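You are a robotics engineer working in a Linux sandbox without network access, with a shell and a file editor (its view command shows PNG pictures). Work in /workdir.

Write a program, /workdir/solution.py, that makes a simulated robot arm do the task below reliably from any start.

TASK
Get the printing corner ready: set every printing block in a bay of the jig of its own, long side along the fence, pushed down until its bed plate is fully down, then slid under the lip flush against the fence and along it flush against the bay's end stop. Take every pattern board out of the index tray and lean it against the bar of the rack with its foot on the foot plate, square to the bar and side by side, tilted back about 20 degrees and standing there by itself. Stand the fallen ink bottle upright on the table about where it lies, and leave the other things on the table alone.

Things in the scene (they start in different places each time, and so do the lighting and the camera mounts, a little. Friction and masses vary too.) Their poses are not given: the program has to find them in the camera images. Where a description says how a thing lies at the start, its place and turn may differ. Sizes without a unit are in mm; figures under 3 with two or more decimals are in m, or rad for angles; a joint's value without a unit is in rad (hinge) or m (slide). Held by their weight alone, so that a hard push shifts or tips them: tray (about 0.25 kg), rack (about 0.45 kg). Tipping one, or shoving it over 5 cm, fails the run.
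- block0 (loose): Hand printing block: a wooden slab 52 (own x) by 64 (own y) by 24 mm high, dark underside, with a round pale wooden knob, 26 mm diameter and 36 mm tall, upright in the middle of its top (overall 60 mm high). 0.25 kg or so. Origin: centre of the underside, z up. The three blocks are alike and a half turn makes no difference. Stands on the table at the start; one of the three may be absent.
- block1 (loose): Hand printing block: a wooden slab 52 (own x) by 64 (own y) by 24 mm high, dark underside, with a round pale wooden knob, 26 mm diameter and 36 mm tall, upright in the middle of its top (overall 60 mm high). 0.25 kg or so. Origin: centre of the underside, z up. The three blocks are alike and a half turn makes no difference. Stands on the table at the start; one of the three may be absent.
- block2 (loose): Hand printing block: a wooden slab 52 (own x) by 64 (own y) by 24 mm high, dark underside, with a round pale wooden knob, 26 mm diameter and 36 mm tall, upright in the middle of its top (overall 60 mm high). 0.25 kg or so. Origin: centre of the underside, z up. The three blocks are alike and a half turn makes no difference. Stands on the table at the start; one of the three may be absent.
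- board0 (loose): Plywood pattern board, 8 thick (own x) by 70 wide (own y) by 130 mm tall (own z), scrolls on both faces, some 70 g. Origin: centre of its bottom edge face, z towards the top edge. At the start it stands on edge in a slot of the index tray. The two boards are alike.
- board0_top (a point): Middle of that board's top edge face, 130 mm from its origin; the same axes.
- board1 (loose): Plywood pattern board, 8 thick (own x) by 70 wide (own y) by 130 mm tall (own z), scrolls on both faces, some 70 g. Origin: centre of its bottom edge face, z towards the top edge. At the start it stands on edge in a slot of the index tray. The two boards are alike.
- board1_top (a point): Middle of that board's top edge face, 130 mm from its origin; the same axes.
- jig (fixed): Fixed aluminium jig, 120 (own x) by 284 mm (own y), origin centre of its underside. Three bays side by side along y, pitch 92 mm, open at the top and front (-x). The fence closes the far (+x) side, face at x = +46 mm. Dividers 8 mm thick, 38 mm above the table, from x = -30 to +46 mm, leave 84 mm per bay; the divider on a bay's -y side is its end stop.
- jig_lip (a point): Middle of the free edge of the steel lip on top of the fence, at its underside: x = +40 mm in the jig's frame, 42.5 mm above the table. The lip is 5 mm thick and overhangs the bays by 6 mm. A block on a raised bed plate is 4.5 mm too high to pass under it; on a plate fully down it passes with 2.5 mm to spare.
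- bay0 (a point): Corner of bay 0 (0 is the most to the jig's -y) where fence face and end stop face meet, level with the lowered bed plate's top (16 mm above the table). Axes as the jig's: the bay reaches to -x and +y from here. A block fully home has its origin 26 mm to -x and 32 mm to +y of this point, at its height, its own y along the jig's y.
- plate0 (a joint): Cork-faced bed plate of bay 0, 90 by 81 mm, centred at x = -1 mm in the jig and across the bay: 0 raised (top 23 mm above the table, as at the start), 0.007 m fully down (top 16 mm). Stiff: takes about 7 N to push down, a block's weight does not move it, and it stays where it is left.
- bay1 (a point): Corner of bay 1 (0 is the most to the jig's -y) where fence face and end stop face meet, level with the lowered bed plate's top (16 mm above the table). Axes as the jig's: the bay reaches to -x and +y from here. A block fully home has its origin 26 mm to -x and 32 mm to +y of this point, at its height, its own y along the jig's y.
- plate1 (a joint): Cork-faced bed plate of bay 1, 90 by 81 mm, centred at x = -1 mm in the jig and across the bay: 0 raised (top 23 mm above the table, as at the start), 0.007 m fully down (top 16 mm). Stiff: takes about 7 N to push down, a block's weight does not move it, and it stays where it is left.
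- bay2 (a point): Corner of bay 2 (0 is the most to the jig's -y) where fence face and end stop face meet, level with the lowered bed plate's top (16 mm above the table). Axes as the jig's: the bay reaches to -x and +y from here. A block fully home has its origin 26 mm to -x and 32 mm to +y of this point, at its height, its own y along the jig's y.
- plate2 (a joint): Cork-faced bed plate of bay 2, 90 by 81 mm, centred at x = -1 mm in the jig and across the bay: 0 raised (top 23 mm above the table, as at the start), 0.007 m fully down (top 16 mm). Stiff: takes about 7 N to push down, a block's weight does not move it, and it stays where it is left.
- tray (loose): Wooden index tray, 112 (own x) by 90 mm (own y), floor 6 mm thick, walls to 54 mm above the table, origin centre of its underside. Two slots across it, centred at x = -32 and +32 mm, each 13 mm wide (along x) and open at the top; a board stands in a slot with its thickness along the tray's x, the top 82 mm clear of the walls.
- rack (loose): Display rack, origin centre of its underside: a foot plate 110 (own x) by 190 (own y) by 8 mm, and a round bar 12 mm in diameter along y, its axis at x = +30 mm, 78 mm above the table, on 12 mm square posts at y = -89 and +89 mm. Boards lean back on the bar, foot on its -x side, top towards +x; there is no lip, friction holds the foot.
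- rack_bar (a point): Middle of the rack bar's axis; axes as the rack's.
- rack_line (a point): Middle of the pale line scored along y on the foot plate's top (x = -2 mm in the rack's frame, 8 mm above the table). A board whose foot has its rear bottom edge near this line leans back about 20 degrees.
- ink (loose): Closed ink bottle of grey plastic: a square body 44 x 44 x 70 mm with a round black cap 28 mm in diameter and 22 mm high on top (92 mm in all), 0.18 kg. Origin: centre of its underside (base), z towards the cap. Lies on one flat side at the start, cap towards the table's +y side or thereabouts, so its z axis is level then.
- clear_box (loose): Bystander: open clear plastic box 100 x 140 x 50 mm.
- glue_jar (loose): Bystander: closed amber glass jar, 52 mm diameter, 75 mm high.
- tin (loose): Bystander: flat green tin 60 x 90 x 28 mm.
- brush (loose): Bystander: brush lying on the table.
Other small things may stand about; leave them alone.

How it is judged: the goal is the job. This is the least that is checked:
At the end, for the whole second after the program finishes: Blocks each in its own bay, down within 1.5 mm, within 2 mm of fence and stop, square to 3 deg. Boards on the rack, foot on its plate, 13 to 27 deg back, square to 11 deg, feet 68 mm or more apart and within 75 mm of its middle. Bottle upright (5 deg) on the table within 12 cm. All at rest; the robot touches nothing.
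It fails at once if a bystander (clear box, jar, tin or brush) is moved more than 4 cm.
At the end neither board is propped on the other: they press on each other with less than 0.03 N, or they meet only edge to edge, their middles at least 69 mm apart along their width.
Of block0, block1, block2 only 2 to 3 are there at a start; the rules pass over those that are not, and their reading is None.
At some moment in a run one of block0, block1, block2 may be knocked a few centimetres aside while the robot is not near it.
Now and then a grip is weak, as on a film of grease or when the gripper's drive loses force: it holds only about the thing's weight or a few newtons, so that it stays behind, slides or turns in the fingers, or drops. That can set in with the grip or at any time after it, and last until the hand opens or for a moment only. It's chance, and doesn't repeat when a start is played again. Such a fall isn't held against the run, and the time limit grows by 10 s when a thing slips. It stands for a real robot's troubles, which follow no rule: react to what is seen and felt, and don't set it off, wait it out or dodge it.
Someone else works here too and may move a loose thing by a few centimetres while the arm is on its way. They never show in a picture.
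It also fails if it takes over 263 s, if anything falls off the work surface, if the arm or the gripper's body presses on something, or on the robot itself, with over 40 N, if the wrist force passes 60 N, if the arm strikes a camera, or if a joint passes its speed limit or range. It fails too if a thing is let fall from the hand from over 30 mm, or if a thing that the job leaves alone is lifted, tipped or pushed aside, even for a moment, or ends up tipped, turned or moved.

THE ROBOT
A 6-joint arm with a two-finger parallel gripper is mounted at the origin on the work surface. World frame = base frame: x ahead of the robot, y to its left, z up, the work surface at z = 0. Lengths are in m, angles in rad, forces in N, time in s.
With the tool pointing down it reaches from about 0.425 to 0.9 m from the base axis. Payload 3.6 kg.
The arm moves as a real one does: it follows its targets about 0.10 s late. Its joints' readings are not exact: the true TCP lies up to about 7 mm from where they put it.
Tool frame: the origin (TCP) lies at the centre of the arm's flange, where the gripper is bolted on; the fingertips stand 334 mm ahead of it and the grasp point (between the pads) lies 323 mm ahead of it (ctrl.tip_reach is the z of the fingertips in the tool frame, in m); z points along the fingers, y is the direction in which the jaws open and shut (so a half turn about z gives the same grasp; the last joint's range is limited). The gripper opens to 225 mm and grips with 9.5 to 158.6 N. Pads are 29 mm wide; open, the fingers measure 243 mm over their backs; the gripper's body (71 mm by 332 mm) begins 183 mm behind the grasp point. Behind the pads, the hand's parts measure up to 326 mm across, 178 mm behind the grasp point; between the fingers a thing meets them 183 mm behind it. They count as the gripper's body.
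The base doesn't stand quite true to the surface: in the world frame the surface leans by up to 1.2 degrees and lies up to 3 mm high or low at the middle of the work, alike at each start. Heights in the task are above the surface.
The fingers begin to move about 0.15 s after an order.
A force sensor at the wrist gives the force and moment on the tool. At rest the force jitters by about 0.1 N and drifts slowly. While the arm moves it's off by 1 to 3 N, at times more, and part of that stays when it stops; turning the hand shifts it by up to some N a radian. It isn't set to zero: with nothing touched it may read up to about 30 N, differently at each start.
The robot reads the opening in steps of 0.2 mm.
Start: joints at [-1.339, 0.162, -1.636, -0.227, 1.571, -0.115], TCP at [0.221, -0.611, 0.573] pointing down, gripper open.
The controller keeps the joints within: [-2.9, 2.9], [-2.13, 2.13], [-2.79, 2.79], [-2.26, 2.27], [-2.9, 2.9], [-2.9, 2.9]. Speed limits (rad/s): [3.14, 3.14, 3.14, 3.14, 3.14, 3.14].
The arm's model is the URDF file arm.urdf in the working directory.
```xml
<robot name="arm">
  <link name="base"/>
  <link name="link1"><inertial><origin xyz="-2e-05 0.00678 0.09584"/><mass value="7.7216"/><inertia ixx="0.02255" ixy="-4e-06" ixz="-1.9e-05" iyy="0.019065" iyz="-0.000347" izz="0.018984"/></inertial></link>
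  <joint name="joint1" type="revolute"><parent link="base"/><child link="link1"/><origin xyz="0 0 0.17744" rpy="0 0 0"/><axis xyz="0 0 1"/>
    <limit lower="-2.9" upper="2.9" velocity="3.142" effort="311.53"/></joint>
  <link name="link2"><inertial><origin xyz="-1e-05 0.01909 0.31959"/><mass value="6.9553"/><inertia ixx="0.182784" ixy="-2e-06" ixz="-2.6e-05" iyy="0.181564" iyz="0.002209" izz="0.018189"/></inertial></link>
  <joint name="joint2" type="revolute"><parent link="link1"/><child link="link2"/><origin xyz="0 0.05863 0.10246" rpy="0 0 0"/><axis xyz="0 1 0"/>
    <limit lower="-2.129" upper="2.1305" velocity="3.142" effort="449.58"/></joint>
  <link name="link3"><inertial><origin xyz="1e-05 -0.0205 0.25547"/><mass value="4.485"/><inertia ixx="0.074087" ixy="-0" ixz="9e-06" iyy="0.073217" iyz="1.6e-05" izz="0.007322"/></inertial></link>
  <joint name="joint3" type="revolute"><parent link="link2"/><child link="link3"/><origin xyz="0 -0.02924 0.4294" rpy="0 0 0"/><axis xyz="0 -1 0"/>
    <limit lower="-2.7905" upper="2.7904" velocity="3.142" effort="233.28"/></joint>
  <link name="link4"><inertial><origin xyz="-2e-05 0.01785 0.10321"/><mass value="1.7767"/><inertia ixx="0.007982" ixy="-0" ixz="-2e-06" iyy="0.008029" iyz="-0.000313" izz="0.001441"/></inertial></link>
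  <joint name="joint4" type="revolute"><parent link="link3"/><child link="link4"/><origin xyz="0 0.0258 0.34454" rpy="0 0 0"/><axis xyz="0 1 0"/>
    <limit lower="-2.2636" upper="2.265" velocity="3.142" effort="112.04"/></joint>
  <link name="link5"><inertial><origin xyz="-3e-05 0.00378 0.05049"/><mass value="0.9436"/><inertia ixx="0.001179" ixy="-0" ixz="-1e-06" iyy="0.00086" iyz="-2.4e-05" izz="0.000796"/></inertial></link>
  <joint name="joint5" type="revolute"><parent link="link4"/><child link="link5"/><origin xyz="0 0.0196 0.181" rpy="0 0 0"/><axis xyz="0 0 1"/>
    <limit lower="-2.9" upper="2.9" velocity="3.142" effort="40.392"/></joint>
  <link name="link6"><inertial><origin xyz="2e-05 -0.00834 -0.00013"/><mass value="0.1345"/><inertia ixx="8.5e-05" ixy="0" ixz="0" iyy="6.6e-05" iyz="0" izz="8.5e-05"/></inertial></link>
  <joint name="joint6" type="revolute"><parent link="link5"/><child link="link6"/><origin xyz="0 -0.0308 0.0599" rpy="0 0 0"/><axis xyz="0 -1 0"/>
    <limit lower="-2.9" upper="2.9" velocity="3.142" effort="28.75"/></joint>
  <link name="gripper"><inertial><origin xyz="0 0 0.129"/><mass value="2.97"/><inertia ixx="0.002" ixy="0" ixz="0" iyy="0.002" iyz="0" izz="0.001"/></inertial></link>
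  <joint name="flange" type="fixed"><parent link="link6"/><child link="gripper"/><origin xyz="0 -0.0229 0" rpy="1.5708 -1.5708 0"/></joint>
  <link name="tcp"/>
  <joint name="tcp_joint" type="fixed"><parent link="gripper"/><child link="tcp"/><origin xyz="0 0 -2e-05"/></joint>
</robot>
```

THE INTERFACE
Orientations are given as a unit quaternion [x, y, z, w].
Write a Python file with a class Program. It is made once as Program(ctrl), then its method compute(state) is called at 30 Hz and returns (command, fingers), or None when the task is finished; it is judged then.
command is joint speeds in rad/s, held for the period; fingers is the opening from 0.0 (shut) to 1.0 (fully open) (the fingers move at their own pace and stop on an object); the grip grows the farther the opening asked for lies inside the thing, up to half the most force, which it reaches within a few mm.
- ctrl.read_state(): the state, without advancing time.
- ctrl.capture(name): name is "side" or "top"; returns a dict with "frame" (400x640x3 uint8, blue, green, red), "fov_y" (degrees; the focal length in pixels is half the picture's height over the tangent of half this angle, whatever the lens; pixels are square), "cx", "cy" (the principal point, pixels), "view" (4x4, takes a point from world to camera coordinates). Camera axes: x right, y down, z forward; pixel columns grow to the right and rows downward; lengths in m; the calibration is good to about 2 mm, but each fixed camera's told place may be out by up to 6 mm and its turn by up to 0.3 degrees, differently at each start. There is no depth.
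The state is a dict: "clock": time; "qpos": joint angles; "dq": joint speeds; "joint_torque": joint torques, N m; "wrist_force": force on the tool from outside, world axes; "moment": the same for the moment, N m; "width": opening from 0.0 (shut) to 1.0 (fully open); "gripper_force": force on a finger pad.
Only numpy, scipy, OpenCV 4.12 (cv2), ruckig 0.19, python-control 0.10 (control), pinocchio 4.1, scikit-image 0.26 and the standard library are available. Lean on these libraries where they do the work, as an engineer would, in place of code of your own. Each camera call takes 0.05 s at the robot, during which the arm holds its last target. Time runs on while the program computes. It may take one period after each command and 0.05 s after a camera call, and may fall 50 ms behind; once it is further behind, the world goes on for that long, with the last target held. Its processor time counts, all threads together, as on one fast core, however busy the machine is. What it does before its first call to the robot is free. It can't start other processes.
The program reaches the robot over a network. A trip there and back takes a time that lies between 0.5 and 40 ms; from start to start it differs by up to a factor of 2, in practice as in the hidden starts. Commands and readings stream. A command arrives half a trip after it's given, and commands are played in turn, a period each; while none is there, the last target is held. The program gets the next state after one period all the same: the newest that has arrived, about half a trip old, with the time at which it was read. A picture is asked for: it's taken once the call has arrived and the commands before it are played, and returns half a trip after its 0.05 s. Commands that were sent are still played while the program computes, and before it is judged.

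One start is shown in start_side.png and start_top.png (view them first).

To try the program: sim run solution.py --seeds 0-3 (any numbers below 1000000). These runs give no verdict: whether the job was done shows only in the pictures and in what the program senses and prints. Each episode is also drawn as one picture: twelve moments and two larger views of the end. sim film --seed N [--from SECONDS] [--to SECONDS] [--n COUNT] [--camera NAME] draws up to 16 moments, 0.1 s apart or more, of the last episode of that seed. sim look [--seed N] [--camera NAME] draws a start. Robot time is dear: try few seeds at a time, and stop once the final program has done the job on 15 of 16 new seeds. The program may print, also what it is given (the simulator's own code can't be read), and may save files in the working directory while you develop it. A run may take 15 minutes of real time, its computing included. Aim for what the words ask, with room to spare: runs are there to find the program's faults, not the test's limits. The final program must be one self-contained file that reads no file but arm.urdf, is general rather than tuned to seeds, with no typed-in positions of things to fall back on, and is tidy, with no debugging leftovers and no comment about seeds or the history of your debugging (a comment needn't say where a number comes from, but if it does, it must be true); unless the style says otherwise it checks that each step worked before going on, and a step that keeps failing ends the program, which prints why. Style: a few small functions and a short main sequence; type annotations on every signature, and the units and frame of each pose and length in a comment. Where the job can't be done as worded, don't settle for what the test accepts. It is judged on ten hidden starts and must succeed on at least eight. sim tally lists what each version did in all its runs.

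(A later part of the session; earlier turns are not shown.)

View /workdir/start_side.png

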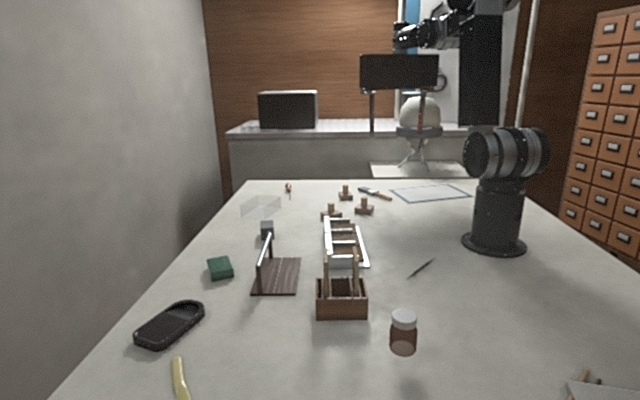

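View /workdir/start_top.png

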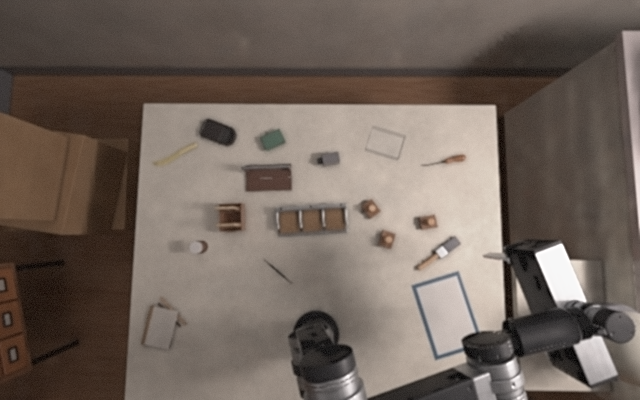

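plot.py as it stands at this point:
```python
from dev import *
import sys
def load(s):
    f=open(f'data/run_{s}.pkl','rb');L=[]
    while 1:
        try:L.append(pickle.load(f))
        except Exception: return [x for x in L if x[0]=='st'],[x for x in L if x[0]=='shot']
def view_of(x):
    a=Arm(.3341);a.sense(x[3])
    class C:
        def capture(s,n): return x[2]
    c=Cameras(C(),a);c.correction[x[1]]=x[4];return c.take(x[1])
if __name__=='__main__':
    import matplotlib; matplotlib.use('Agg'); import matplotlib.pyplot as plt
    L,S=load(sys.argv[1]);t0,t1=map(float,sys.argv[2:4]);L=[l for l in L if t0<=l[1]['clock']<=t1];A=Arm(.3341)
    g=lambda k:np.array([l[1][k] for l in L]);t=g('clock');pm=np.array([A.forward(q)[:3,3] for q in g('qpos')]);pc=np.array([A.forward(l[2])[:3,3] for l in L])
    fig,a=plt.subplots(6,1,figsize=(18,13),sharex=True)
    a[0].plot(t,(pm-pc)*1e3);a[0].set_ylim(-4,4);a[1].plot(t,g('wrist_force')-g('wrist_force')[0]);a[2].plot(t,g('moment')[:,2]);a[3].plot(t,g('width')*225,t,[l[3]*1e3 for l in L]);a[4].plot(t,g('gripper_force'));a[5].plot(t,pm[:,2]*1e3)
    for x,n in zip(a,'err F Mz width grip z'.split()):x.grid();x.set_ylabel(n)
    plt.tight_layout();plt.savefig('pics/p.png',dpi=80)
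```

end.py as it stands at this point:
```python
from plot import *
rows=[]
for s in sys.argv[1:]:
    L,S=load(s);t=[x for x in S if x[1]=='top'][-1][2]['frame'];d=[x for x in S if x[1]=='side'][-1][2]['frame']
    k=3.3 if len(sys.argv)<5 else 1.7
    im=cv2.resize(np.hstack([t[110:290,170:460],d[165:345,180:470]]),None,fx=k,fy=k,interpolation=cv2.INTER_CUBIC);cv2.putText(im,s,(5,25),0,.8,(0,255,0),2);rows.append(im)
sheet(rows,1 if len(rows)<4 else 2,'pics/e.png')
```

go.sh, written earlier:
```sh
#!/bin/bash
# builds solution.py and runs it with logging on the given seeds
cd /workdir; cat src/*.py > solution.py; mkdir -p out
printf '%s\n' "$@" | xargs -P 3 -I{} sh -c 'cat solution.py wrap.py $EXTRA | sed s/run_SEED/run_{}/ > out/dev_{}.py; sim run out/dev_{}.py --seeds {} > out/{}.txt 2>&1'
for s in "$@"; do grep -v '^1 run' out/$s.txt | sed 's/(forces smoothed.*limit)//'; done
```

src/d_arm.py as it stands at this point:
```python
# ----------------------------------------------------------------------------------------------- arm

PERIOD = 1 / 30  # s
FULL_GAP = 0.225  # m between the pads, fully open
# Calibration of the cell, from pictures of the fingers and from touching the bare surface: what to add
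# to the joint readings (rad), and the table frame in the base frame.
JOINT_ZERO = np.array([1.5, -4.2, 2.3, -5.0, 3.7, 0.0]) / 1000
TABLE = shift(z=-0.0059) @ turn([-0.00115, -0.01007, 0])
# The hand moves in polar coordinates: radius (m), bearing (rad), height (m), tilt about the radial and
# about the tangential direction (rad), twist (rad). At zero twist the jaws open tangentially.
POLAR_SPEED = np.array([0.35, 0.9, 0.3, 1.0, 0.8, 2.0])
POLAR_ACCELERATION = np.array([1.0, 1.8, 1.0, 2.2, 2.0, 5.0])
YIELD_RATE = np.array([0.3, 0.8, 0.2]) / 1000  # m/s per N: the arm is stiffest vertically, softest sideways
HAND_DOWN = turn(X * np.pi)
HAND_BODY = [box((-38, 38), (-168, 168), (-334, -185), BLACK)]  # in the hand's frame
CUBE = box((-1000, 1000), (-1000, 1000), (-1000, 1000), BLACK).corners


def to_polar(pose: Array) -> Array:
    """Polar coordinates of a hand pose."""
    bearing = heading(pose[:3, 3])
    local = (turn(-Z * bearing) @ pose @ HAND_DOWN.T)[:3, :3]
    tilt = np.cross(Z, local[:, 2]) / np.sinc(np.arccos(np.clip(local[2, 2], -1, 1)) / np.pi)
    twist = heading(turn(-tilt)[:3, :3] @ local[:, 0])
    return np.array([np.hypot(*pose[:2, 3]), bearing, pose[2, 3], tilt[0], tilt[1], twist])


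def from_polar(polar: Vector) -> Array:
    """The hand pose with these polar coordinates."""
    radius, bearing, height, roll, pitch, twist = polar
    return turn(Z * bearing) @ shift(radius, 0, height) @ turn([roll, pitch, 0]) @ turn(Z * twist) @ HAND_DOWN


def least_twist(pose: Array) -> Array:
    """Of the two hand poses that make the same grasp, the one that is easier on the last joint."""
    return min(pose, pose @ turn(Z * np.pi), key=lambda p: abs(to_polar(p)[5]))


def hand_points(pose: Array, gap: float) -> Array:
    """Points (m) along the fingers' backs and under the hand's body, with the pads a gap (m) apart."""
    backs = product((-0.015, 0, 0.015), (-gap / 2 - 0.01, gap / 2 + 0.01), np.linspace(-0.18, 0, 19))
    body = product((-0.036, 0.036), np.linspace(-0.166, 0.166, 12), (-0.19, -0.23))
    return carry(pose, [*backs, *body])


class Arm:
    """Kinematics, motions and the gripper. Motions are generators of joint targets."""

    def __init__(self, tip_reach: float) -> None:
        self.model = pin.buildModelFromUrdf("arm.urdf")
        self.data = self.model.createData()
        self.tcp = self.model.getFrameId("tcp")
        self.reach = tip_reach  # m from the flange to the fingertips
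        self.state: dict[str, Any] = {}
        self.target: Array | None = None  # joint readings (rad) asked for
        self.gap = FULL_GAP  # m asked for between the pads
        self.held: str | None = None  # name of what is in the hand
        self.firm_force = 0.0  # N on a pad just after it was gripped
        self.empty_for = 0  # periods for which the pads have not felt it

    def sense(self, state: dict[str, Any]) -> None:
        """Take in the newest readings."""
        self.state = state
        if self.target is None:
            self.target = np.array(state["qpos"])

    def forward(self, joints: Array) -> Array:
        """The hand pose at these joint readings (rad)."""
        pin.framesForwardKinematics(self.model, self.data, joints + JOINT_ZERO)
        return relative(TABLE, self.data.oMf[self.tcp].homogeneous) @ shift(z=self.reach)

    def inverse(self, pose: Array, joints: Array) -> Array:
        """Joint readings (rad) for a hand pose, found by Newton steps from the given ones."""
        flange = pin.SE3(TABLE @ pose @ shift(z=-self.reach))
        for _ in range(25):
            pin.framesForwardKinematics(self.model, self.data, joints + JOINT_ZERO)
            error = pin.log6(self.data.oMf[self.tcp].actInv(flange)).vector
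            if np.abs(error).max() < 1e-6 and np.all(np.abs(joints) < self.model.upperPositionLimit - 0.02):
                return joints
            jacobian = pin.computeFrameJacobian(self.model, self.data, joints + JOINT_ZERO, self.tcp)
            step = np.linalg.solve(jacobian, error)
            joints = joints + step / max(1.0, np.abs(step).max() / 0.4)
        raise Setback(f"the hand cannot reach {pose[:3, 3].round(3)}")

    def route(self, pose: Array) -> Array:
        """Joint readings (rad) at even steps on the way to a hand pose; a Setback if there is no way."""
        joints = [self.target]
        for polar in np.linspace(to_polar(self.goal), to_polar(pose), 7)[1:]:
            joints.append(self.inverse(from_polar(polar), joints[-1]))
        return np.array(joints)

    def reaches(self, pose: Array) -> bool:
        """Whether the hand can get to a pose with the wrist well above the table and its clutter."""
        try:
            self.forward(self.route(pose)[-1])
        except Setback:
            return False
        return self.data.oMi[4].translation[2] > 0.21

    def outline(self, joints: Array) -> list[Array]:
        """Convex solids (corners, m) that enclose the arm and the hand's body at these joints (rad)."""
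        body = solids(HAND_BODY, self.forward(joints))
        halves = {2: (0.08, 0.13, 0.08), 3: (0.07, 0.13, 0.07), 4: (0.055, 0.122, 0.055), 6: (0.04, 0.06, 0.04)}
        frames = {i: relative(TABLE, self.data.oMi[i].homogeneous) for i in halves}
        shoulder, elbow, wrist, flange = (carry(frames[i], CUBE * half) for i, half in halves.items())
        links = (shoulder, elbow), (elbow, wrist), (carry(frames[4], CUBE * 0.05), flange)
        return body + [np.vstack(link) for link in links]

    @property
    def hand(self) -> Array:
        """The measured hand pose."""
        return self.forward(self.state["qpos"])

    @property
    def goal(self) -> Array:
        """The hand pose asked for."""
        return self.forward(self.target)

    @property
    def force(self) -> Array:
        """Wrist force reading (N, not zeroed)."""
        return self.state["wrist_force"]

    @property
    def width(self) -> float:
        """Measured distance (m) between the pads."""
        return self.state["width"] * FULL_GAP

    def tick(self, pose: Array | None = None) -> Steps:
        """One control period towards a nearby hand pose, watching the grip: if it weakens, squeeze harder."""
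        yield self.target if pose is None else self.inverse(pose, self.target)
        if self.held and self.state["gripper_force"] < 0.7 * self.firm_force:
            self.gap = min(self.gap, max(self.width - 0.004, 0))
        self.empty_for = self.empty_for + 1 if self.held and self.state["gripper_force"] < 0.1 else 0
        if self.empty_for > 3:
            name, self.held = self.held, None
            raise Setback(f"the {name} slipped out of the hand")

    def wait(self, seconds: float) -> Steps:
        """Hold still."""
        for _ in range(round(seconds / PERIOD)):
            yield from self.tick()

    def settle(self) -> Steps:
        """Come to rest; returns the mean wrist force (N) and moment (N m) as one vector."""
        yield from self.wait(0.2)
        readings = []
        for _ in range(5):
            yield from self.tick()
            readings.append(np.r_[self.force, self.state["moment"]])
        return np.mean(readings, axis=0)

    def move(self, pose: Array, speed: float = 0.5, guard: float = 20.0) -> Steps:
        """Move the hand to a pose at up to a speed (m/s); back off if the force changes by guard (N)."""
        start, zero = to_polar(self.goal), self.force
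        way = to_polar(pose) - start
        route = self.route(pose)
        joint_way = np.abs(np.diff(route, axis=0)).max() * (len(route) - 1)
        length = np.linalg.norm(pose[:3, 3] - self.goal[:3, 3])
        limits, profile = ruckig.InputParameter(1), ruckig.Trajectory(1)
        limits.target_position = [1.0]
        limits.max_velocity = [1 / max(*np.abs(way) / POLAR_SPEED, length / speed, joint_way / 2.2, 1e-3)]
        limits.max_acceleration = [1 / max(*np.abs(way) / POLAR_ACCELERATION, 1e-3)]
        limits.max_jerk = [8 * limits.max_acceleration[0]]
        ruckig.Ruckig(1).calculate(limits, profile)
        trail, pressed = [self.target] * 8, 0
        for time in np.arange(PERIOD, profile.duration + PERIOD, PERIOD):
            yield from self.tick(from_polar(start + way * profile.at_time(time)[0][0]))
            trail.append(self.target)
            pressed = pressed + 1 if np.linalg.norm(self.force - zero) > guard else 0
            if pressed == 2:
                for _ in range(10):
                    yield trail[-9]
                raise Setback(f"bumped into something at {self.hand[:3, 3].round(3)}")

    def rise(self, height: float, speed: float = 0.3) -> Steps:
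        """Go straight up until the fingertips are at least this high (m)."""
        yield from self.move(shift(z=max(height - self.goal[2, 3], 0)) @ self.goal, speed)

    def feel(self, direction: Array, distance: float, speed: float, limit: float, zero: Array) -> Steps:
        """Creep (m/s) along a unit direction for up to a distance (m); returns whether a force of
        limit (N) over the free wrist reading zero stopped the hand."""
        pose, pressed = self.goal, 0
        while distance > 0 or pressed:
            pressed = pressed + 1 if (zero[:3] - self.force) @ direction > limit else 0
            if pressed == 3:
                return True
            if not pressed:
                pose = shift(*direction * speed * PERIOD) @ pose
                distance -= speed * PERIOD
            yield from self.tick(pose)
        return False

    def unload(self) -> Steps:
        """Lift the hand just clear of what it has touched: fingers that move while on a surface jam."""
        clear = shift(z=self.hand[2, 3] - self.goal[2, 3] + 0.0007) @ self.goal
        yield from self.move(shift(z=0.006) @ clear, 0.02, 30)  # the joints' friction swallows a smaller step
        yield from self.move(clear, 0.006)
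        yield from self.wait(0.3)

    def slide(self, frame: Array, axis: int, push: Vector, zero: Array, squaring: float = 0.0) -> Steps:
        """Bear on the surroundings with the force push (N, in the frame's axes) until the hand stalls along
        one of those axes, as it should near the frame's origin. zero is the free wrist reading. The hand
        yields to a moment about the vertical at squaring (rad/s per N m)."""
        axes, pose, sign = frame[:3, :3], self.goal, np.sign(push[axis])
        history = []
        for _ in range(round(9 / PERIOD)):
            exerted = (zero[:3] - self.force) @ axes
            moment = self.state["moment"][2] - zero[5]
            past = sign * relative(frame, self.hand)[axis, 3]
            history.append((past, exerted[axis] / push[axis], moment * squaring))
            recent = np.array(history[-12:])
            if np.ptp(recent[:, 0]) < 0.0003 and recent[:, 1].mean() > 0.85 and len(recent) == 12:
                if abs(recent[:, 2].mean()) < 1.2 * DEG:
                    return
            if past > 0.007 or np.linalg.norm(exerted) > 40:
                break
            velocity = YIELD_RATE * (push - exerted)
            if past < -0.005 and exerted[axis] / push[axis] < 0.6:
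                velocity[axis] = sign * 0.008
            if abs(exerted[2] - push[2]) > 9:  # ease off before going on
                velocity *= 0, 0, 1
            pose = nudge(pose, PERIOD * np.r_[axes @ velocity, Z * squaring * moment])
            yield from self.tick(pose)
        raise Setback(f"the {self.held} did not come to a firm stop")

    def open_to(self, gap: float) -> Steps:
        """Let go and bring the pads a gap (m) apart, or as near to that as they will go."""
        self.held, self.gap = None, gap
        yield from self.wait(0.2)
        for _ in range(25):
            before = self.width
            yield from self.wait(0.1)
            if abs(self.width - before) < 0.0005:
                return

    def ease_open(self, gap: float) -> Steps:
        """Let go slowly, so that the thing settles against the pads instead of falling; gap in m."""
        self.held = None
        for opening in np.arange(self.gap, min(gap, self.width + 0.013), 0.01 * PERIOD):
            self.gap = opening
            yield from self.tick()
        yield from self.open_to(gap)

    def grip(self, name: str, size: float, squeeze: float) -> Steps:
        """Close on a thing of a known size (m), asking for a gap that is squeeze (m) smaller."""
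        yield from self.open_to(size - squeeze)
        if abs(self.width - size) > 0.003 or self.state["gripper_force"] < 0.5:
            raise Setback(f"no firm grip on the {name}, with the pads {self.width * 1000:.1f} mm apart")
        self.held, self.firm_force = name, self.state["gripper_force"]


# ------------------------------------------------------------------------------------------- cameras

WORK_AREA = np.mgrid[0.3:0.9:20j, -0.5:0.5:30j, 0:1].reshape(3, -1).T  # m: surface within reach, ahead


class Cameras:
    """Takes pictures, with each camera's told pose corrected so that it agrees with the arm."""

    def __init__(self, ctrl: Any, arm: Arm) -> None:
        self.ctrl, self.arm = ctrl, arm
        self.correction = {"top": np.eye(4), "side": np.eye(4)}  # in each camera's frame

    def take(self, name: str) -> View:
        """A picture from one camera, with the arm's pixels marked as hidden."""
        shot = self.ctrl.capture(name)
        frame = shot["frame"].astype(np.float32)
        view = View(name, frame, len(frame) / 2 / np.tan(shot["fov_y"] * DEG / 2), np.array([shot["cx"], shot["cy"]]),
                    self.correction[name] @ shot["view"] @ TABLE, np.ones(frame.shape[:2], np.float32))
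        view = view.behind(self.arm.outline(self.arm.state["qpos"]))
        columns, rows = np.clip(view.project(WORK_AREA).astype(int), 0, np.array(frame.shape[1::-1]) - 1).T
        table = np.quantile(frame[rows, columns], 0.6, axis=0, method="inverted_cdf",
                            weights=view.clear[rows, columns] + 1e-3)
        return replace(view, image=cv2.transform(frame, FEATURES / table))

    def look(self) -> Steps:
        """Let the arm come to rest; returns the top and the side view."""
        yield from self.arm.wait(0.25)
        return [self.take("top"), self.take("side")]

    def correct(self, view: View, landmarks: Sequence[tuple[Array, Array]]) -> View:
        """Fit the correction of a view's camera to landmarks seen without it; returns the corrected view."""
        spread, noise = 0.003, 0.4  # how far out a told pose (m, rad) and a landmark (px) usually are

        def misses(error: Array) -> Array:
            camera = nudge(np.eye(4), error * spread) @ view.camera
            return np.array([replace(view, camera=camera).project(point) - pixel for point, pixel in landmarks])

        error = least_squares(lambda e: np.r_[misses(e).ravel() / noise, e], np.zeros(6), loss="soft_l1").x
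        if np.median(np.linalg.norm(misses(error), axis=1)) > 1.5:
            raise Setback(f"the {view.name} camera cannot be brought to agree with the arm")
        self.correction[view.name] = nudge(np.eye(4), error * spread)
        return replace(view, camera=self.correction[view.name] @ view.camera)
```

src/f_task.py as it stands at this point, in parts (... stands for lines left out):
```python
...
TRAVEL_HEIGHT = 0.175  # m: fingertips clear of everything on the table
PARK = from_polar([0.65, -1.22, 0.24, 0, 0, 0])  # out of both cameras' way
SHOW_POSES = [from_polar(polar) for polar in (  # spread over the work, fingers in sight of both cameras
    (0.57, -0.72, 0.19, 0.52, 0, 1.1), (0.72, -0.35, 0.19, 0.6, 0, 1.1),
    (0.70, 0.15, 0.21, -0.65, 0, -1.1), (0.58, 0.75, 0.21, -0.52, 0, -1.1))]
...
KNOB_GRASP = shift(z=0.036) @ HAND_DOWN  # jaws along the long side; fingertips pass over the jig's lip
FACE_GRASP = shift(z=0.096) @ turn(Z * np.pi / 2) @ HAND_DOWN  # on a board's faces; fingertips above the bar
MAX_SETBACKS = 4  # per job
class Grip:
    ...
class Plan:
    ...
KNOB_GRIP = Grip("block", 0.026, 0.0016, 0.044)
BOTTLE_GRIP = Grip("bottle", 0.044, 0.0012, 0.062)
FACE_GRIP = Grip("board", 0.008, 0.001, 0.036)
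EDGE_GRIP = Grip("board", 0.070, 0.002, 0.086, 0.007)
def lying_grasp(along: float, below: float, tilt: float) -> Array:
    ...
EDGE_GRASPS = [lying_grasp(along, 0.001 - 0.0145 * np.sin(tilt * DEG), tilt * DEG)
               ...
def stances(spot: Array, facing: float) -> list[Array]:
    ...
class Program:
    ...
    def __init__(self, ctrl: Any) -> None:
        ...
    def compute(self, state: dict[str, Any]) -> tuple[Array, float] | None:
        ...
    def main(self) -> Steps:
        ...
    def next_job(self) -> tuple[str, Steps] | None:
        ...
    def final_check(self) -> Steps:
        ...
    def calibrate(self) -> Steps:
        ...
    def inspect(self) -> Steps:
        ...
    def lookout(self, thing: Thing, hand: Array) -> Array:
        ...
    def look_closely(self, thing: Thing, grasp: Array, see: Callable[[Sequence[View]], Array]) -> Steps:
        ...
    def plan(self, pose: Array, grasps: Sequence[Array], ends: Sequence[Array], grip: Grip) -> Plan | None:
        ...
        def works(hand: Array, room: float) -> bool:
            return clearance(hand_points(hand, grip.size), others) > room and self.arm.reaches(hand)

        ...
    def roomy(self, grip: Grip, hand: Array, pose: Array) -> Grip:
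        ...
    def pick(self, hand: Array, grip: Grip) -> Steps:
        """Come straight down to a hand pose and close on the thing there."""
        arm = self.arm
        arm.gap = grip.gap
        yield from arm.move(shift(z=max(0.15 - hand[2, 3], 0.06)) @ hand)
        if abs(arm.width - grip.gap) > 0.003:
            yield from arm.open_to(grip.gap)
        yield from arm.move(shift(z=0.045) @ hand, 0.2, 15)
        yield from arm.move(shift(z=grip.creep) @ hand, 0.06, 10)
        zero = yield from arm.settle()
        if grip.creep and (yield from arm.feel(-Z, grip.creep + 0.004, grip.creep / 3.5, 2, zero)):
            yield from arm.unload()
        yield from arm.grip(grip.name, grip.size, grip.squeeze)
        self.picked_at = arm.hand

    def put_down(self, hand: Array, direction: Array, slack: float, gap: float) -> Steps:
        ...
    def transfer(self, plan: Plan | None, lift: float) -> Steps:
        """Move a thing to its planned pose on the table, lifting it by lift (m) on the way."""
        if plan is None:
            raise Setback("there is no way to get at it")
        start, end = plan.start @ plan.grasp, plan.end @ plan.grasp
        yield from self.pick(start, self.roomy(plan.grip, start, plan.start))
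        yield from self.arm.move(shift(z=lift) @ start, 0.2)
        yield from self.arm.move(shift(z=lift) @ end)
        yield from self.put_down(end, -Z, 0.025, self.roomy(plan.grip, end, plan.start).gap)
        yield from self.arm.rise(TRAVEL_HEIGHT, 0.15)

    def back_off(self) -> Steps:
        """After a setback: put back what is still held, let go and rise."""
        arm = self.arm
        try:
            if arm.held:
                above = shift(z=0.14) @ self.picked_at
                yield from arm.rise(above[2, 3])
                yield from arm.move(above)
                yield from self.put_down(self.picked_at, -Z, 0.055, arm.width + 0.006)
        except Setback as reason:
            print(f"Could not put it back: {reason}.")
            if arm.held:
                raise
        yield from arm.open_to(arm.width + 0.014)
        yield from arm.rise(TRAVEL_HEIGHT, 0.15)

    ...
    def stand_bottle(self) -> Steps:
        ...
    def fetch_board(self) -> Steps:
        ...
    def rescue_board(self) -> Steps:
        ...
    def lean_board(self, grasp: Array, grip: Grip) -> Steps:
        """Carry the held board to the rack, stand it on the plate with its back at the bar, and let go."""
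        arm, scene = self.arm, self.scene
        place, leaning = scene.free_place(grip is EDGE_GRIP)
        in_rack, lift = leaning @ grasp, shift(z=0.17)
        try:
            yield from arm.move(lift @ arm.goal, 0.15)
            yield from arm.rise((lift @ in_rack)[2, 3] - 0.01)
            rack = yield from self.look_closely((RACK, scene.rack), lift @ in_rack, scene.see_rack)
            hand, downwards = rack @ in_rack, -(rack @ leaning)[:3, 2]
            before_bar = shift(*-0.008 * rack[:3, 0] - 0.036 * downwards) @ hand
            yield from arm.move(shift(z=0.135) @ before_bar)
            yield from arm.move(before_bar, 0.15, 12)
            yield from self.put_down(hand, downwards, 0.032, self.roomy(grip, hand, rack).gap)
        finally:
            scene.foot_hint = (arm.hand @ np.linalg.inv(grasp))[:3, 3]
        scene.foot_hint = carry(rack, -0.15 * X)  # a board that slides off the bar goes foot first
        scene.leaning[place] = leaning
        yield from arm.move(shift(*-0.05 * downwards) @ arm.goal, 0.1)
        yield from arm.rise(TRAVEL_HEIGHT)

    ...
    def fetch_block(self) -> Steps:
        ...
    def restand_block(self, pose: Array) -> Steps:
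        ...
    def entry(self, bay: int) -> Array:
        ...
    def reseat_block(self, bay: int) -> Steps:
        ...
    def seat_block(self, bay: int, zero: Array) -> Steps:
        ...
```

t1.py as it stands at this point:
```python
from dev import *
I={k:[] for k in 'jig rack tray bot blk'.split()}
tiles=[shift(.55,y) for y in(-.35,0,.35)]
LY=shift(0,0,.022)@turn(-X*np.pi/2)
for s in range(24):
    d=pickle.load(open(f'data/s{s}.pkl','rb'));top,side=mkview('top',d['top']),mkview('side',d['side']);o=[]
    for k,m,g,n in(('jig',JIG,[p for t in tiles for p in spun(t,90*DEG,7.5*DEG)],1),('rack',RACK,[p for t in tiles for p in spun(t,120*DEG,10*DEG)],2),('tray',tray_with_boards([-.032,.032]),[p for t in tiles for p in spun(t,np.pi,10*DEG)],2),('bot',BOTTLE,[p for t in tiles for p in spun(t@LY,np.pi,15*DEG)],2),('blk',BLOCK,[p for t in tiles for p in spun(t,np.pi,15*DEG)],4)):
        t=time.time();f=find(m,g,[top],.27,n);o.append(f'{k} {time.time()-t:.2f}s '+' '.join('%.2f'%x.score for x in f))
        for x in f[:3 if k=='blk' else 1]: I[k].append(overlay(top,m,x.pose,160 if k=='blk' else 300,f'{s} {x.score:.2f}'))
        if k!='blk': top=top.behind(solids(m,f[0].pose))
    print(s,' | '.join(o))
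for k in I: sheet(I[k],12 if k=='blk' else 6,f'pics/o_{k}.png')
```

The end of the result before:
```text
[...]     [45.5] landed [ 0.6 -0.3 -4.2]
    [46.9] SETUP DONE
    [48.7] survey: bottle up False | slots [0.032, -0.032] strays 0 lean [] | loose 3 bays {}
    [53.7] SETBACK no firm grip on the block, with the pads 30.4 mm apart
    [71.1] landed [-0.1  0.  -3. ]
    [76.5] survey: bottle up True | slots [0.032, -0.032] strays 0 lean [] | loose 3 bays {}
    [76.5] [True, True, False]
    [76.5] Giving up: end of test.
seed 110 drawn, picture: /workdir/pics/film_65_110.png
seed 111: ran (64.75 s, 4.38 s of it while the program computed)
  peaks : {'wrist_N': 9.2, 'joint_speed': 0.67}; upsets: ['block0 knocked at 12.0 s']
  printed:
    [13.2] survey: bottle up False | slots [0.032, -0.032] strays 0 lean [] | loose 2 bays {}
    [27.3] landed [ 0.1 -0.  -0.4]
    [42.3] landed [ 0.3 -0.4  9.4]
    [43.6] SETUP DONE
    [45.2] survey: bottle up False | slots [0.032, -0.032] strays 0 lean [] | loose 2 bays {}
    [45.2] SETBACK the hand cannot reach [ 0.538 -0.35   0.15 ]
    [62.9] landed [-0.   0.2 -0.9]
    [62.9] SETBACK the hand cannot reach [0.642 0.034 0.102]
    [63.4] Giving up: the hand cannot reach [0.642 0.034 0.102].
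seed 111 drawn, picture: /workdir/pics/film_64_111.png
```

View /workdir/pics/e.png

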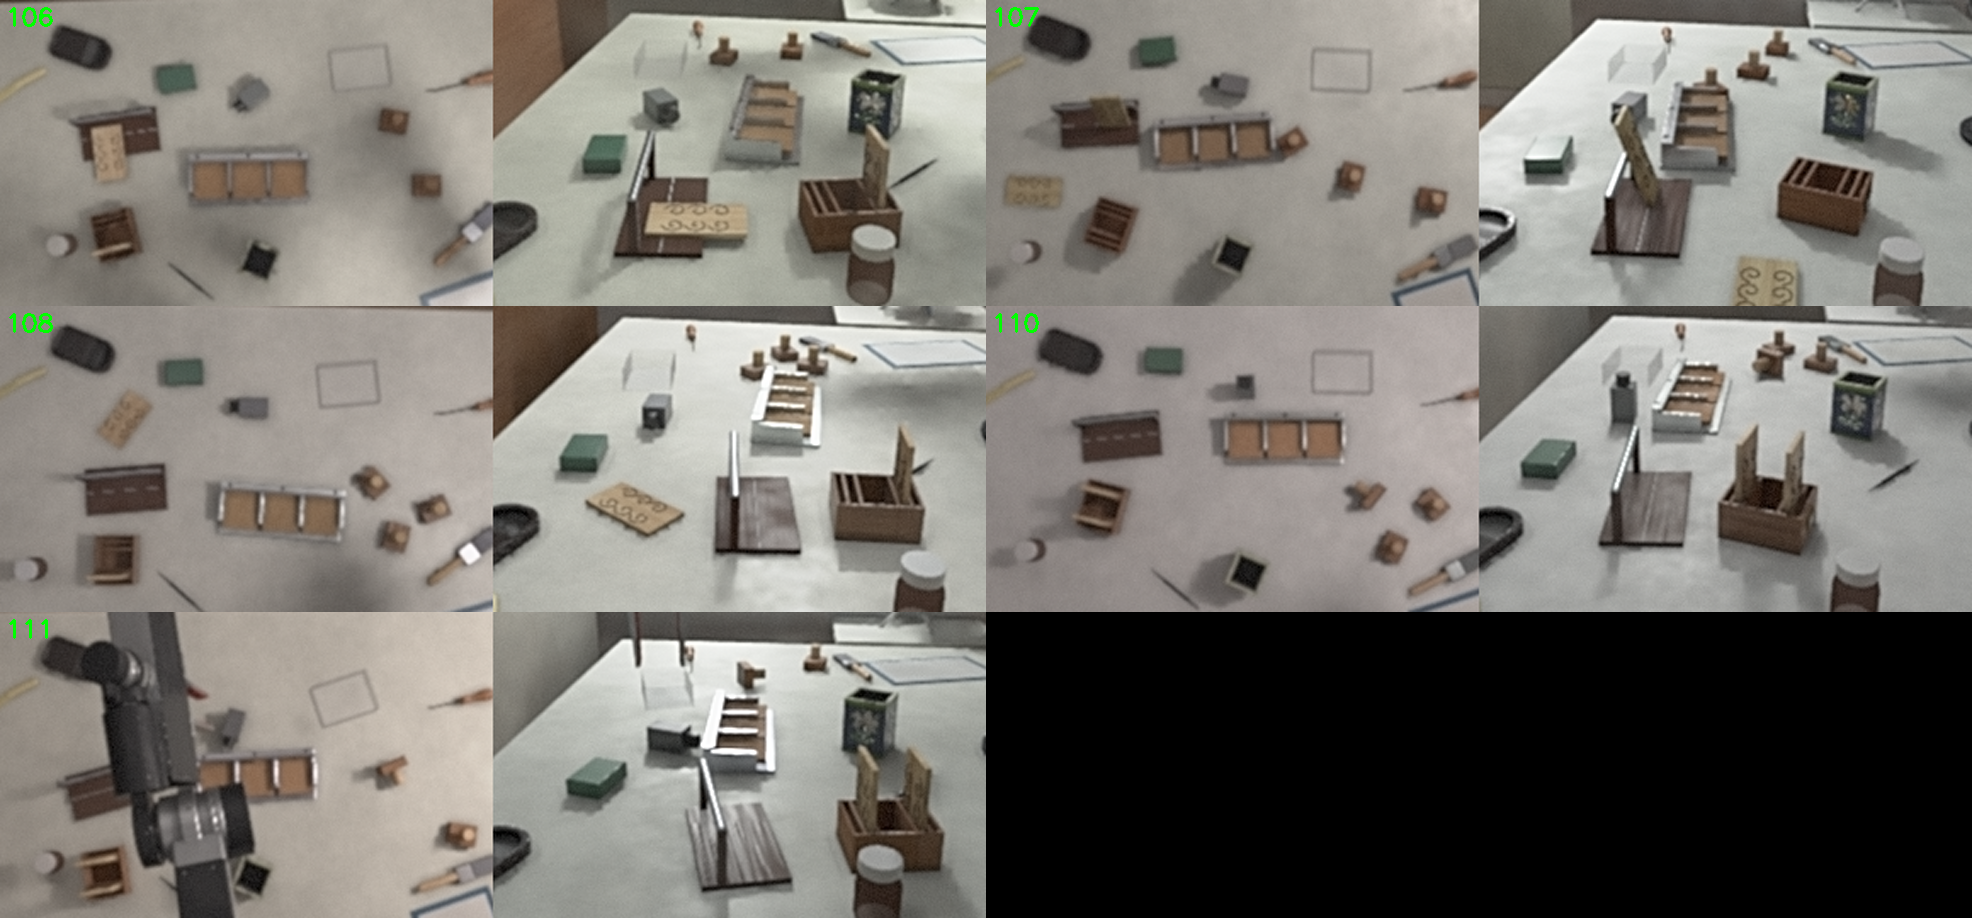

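```bash
cd /workdir; python - <<'E'
p='src/d_arm.py';s=open(p).read()
s=s.replace('''    def outline(''','''    def above(self, pose: Array, lift: float) -> Array:
        """The hand pose lifted (m), and tilted less if it would be out of reach up there."""
        polar = to_polar(shift(z=lift) @ pose)
        options = [from_polar(polar * (1, 1, 1, share, share, 1)) for share in np.linspace(1, 0, 6)]
        return next(filter(self.reaches, options), options[-1])

    def outline(''')
s=s.replace("self.move(shift(z=max(height - self.goal[2, 3], 0)) @ self.goal, speed)","self.move(self.above(self.goal, max(height - self.goal[2, 3], 0)), speed)")
s=s.replace('''        """Whether the hand can get to a pose with the wrist well above the table and its clutter."""
        try:
            self.forward(self.route(pose)[-1])
        except Setback:
            return False
        return self.data.oMi[4].translation[2] > 0.21''','''        """Whether the hand can get to a pose with the elbow still bent and the wrist well above the table."""
        try:
            joints = self.route(pose)[-1]
        except Setback:
            return False
        self.forward(joints)
        return abs(joints[2]) > 0.3 and self.data.oMi[4].translation[2] > 0.21''')
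s=s.replace("if abs(self.width - size) > 0.003 or","if not -0.003 < self.width - size < 0.006 or")
open(p,'w').write(s)
p='src/f_task.py';s=open(p).read()
s=s.replace("return clearance(hand_points(hand, grip.size), others) > room and self.arm.reaches(hand)","return (clearance(hand_points(hand, grip.size), others) > room\n                    and self.arm.reaches(hand) and self.arm.reaches(shift(z=0.05) @ hand))")
s=s.replace("shift(z=max(0.15 - hand[2, 3], 0.06)) @ hand","arm.above(hand, TRAVEL_HEIGHT - hand[2, 3])")
s=s.replace("shift(z=lift) @ start","self.arm.above(start, lift)").replace("shift(z=lift) @ end","self.arm.above(end, lift)")
s=s.replace("above = shift(z=0.14) @ self.picked_at","above = arm.above(self.picked_at, 0.15)")
s=s.replace("arm.move(lift @ arm.goal, 0.15)","arm.move(arm.above(arm.goal, lift), 0.15)").replace("shift(z=0.17)\n","0.17\n").replace("(lift @ in_rack)[2, 3] - 0.01","in_rack[2, 3] + lift - 0.01").replace("lift @ in_rack","shift(z=lift) @ in_rack")
s=s.replace("arm.move(shift(z=0.135) @ before_bar)","arm.move(shift(*-0.01 * rack[:3, 0]) @ arm.above(before_bar, 0.135))\n            yield from arm.move(arm.above(before_bar, 0.085), 0.15, 12) if False else ()")
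s=s.replace("\n            yield from arm.move(arm.above(before_bar, 0.085), 0.15, 12) if False else ()","")
open(p,'w').write(s)
E
cat > t13.py <<'E'
from plot import *
class C: tip_reach=.3341
for s in range(24):
    d=pickle.load(open(f'data/s{s}.pkl','rb'));V=[view_of((0,k,d[k][0],d['state'],np.eye(4))) for k in('top','side')]
    sc=Scene(V[0]);sc.survey(V);P=Program(C());P.arm.sense(d['state']);P.scene=sc;P.overview=V[0];A=P.arm;o=[]
    for y in PLACES:
        h=least_twist(sc.rack@leaning_pose(y)@FACE_GRASP);a=A.above(h,.17);o+=[round(to_polar(h)[0],2),round(np.arccos(-a[2,2])/DEG),A.route(a)[-1][2].round(2)]
    G=[lying_grasp(along, 0.005, tilt * DEG) for along in (0.030, 0.021) for tilt in (42, 35, 50, 29)]
    pl=P.plan(sc.bottle,G,stances(middle(BOTTLE,sc.bottle),heading(sc.bottle[:3,2])),BOTTLE_GRIP)
    print(s,*o,'| tray',[A.route(least_twist(sc.tray@shift(x,0,.006)@FACE_GRASP))[-1][2].round(2).item() for x in SLOTS],'bay',min(A.route(P.entry(b))[-1][2].round(2) for b in range(3)),'| bottle',pl and (pl.grasp[2,3],round(np.arcsin(-pl.grasp[2,2])/DEG),round(P.roomy(BOTTLE_GRIP,pl.start@pl.grasp,pl.start).gap*1e3)),len(sc.loose),sc.slots)
E
python t13.py; EXTRA=x_board.py ./go.sh 106 107 108 | grep -v '^        ';  EXTRA=x_lay.py ./go.sh 110 111; python end.py 106 107 108 110 111
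```

View /workdir/pics/e.png

```text
0 0.58 18 -1.25 0.6 18 -1.2 | tray [-1.82, -1.95] bay -2.47 | bottle (np.float64(0.03), 42, 62) 2 [-0.032]
1 0.65 18 -1.09 0.69 18 -0.92 | tray [-2.33, -2.45] bay -2.27 | bottle (np.float64(0.03), 42, 62) 2 [0.032, -0.032]
2 0.7 18 -0.75 0.74 18 -0.57 | tray [-2.33, -2.42] bay -2.17 | bottle (np.float64(0.03), 42, 62) 2 [0.032, -0.032]
3 0.67 18 -0.9 0.71 18 -0.77 | tray [-2.32, -2.42] bay -2.26 | bottle (np.float64(0.03), 42, 62) 3 [0.032, -0.032]
4 0.59 18 -1.22 0.6 18 -1.17 | tray [-1.82, -1.97] bay -2.33 | bottle (np.float64(0.03), 42, 62) 2 [0.032, -0.032]
5 0.62 18 -1.12 0.64 18 -1.04 | tray [-2.19, -2.31] bay -2.44 | bottle (np.float64(0.03), 42, 62) 3 [0.032, -0.032]
6 0.7 18 -0.75 0.72 18 -0.66 | tray [-1.95, -2.12] bay -2.51 | bottle (np.float64(0.03), 42, 62) 3 [0.032, -0.032]
7 0.67 18 -0.93 0.7 18 -0.8 | tray [-2.22, -2.31] bay -2.15 | bottle (np.float64(0.03), 42, 62) 3 [0.032, -0.032]
8 0.63 18 -1.06 0.66 18 -0.97 | tray [-2.37, -2.46] bay -2.4 | bottle (np.float64(0.03), 42, 62) 2 [0.032, -0.032]
9 0.71 18 -0.71 0.74 18 -0.53 | tray [-2.04, -2.18] bay -2.25 | bottle (np.float64(0.03), 42, 62) 2 [0.032, -0.032]
10 0.66 18 -0.93 0.69 18 -0.84 | tray [-2.18, -2.32] bay -2.55 | bottle (np.float64(0.03), 42, 62) 3 [-0.032]
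seed 106: ran (59.11 s, 4.17 s of it while the program computed)
  peaks : {'wrist_N': 5.6, 'joint_speed': 0.69}; upsets: ['block0 knocked at 42.2 s']
  printed:
    [24.5] landed [ 0.3 -0.1 -1.8]
    [28.6] survey: bottle up False | slots [-0.032] strays 1 lean [] | loose 2 bays {}
    [28.6] [array([[ 0.    , -0.1133,  0.9936,  0.4863],
    [52.7] landed [2.  0.1 5.9]
    [56.9] survey: bottle up False | slots [-0.032] strays 0 lean [([-5.0, -40.0], [0.7, 19.4])] | loose 2 bays {}
    [56.9] []
    [56.9] Giving up: end of test.
seed 106 drawn, picture: /workdir/pics/film_66_106.png
seed 107: ran (157.83 s, 9.24 s of it while the program computed)
  peaks : {'wrist_N': 28.68, 'joint_speed': 0.69}; upsets: ['block1 knocked at 48.0 s']
  printed:
    [27.6] landed [-0.1 -0.  -0.7]
    [31.7] survey: bottle up False | slots [-0.032] strays 0 lean [([-3.0, -41.0], [-2.1, 18.0])] | loose 3 bays {}
    [48.2] landed [-0.   0.2 -1.1]
    [52.4] survey: bottle up False | slots [] strays 1 lean [([-4.0, -41.0], [-2.1, 18.0])] | loose 3 bays {}
    [52.4] [array([[-0.    , -0.9982,  0.0595,  0.4342],
    [71.2] SETBACK bumped into something at [0.62  0.359 0.197]
    [71.3] Could not put it back: the board slipped out of the hand.
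    [74.9] survey: bottle up False | slots [] strays 1 lean [([-4.0, -41.0], [-2.0, 18.1])] | loose 3 bays {}
    [74.9] [array([[ 0.    , -0.0383,  0.9993,  0.6638],
    [90.0] SETBACK the board slipped out of the hand
    [94.5] survey: bottle up False | slots [] strays 1 lean [([-3.0, -41.0], [-1.7, 18.1])] | loose 3 bays {}
    [94.5] [array([[ 0.    , -0.1043,  0.9945,  0.6614],
    [120.9] landed [ 0.6  0.  -1.2]
    [125.5] survey: bottle up False | slots [] strays 1 lean [([-3.0, -41.0], [-0.8, 18.2])] | loose 3 bays {}
    [125.5] [array([[ 0.    , -0.9735, -0.2288,  0.481 ],
    [151.6] landed [-1.2 -0.3 -3.9]
    [155.7] survey: bottle up False | slots [] strays 0 lean [([-4.0, 46.0], [-0.6, 17.5]), ([-4.0, -41.0], [1.1, 18.5])] | loose 3 bays {}
    [155.7] []
    [155.7] Giving up: end of test.
seed 107 drawn, picture: /workdir/pics/film_67_107.png
seed 108: ran (153.01 s, 8.68 s of it while the program computed)
  peaks : {'wrist_N': 14.32, 'joint_speed': 0.69}; upsets: ['block0 was moved 27 mm at 1.3 s', 'block1 knocked at 50.5 s']
  printed:
    [24.1] landed [ 0.3  0.1 -0.3]
    [28.5] survey: bottle up False | slots [-0.032] strays 1 lean [] | loose 3 bays {}
    [28.5] [array([[ 0.    ,  0.6153, -0.7883,  0.4664],
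    [55.2] landed [0.4 0.4 0.4]
    [59.5] survey: bottle up False | slots [-0.032] strays 1 lean [] | loose 3 bays {}
    [59.5] [array([[-0.    , -0.9974,  0.072 ,  0.6435],
    [85.8] landed [-0.4 -0.2 -1.8]
    [89.8] survey: bottle up False | slots [-0.032] strays 1 lean [] | loose 3 bays {}
    [89.8] [array([[ 0.    , -0.0753,  0.9972,  0.3781],
    [115.8] landed [ 0.4  0.5 -0.4]
    [120.2] survey: bottle up False | slots [-0.032] strays 1 lean [] | loose 3 bays {}
    [120.2] [array([[-0.    , -0.9972,  0.0746,  0.6435],
    [146.4] landed [-0.5 -0.2 -1.8]
    [150.4] survey: bottle up False | slots [-0.032] strays 1 lean [] | loose 3 bays {}
    [150.4] [array([[ 0.    , -0.0849,  0.9964,  0.3723],
    [150.4] Giving up: end of test.
seed 108 drawn, picture: /workdir/pics/film_68_108.png
seed 110: ran (79.23 s, 4.88 s of it while the program computed)
  peaks : {'wrist_N': 7.66, 'joint_speed': 0.67}; upsets: ['block1 knocked at 45.7 s']
  printed:
    [13.2] survey: bottle up False | slots [0.032, -0.032] strays 0 lean [] | loose 3 bays {}
    [28.1] landed [ 0.1 -0.1 -0.3]
    [45.7] landed [ 0.6 -0.  -4.6]
    [47.0] SETUP DONE
    [48.9] survey: bottle up False | slots [0.032, -0.032] strays 0 lean [] | loose 3 bays {}
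    [54.0] SETBACK no firm grip on the block, with the pads 24.5 mm apart
    [71.6] landed [ 0.1 -0.  -2.7]
    [77.0] survey: bottle up True | slots [0.032, -0.032] strays 0 lean [] | loose 3 bays {}
    [77.0] [True, True, False]
    [77.0] Giving up: end of test.
seed 110 drawn, picture: /workdir/pics/film_69_110.png
seed 111: ran (78.89 s, 5.02 s of it while the program computed)
  peaks : {'wrist_N': 38.68, 'joint_speed': 0.67}; upsets: ['block0 knocked at 12.0 s']
  printed:
    [13.0] survey: bottle up False | slots [0.032, -0.032] strays 0 lean [] | loose 2 bays {}
    [27.2] landed [ 0.1  0.1 -0.2]
    [45.2] landed [ 0.6 -0.4 -3.9]
    [46.5] SETUP DONE
    [48.2] survey: bottle up False | slots [0.032, -0.032] strays 0 lean [] | loose 2 bays {}
    [53.3] SETBACK no firm grip on the block, with the pads 32.4 mm apart
    [70.4] landed [0.1 0.1 0. ]
    [76.6] survey: bottle up True | slots [0.032, -0.032] strays 0 lean [] | loose 2 bays {}
    [76.6] [True, True]
    [76.6] Giving up: end of test.
seed 111 drawn, picture: /workdir/pics/film_70_111.png
Traceback (most recent call last):
  File "/workdir/t13.py", line 5, in <module>
    sc=Scene(V[0]);sc.survey(V);P=Program(C());P.arm.sense(d['state']);P.scene=sc;P.overview=V[0];A=P.arm;o=[]
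                   ~~~~~~~~~^^^
  File "<string>", line 849, in survey
  File "<string>", line 963, in see_loose_blocks
dev.Setback: a block is nowhere to be seen
```

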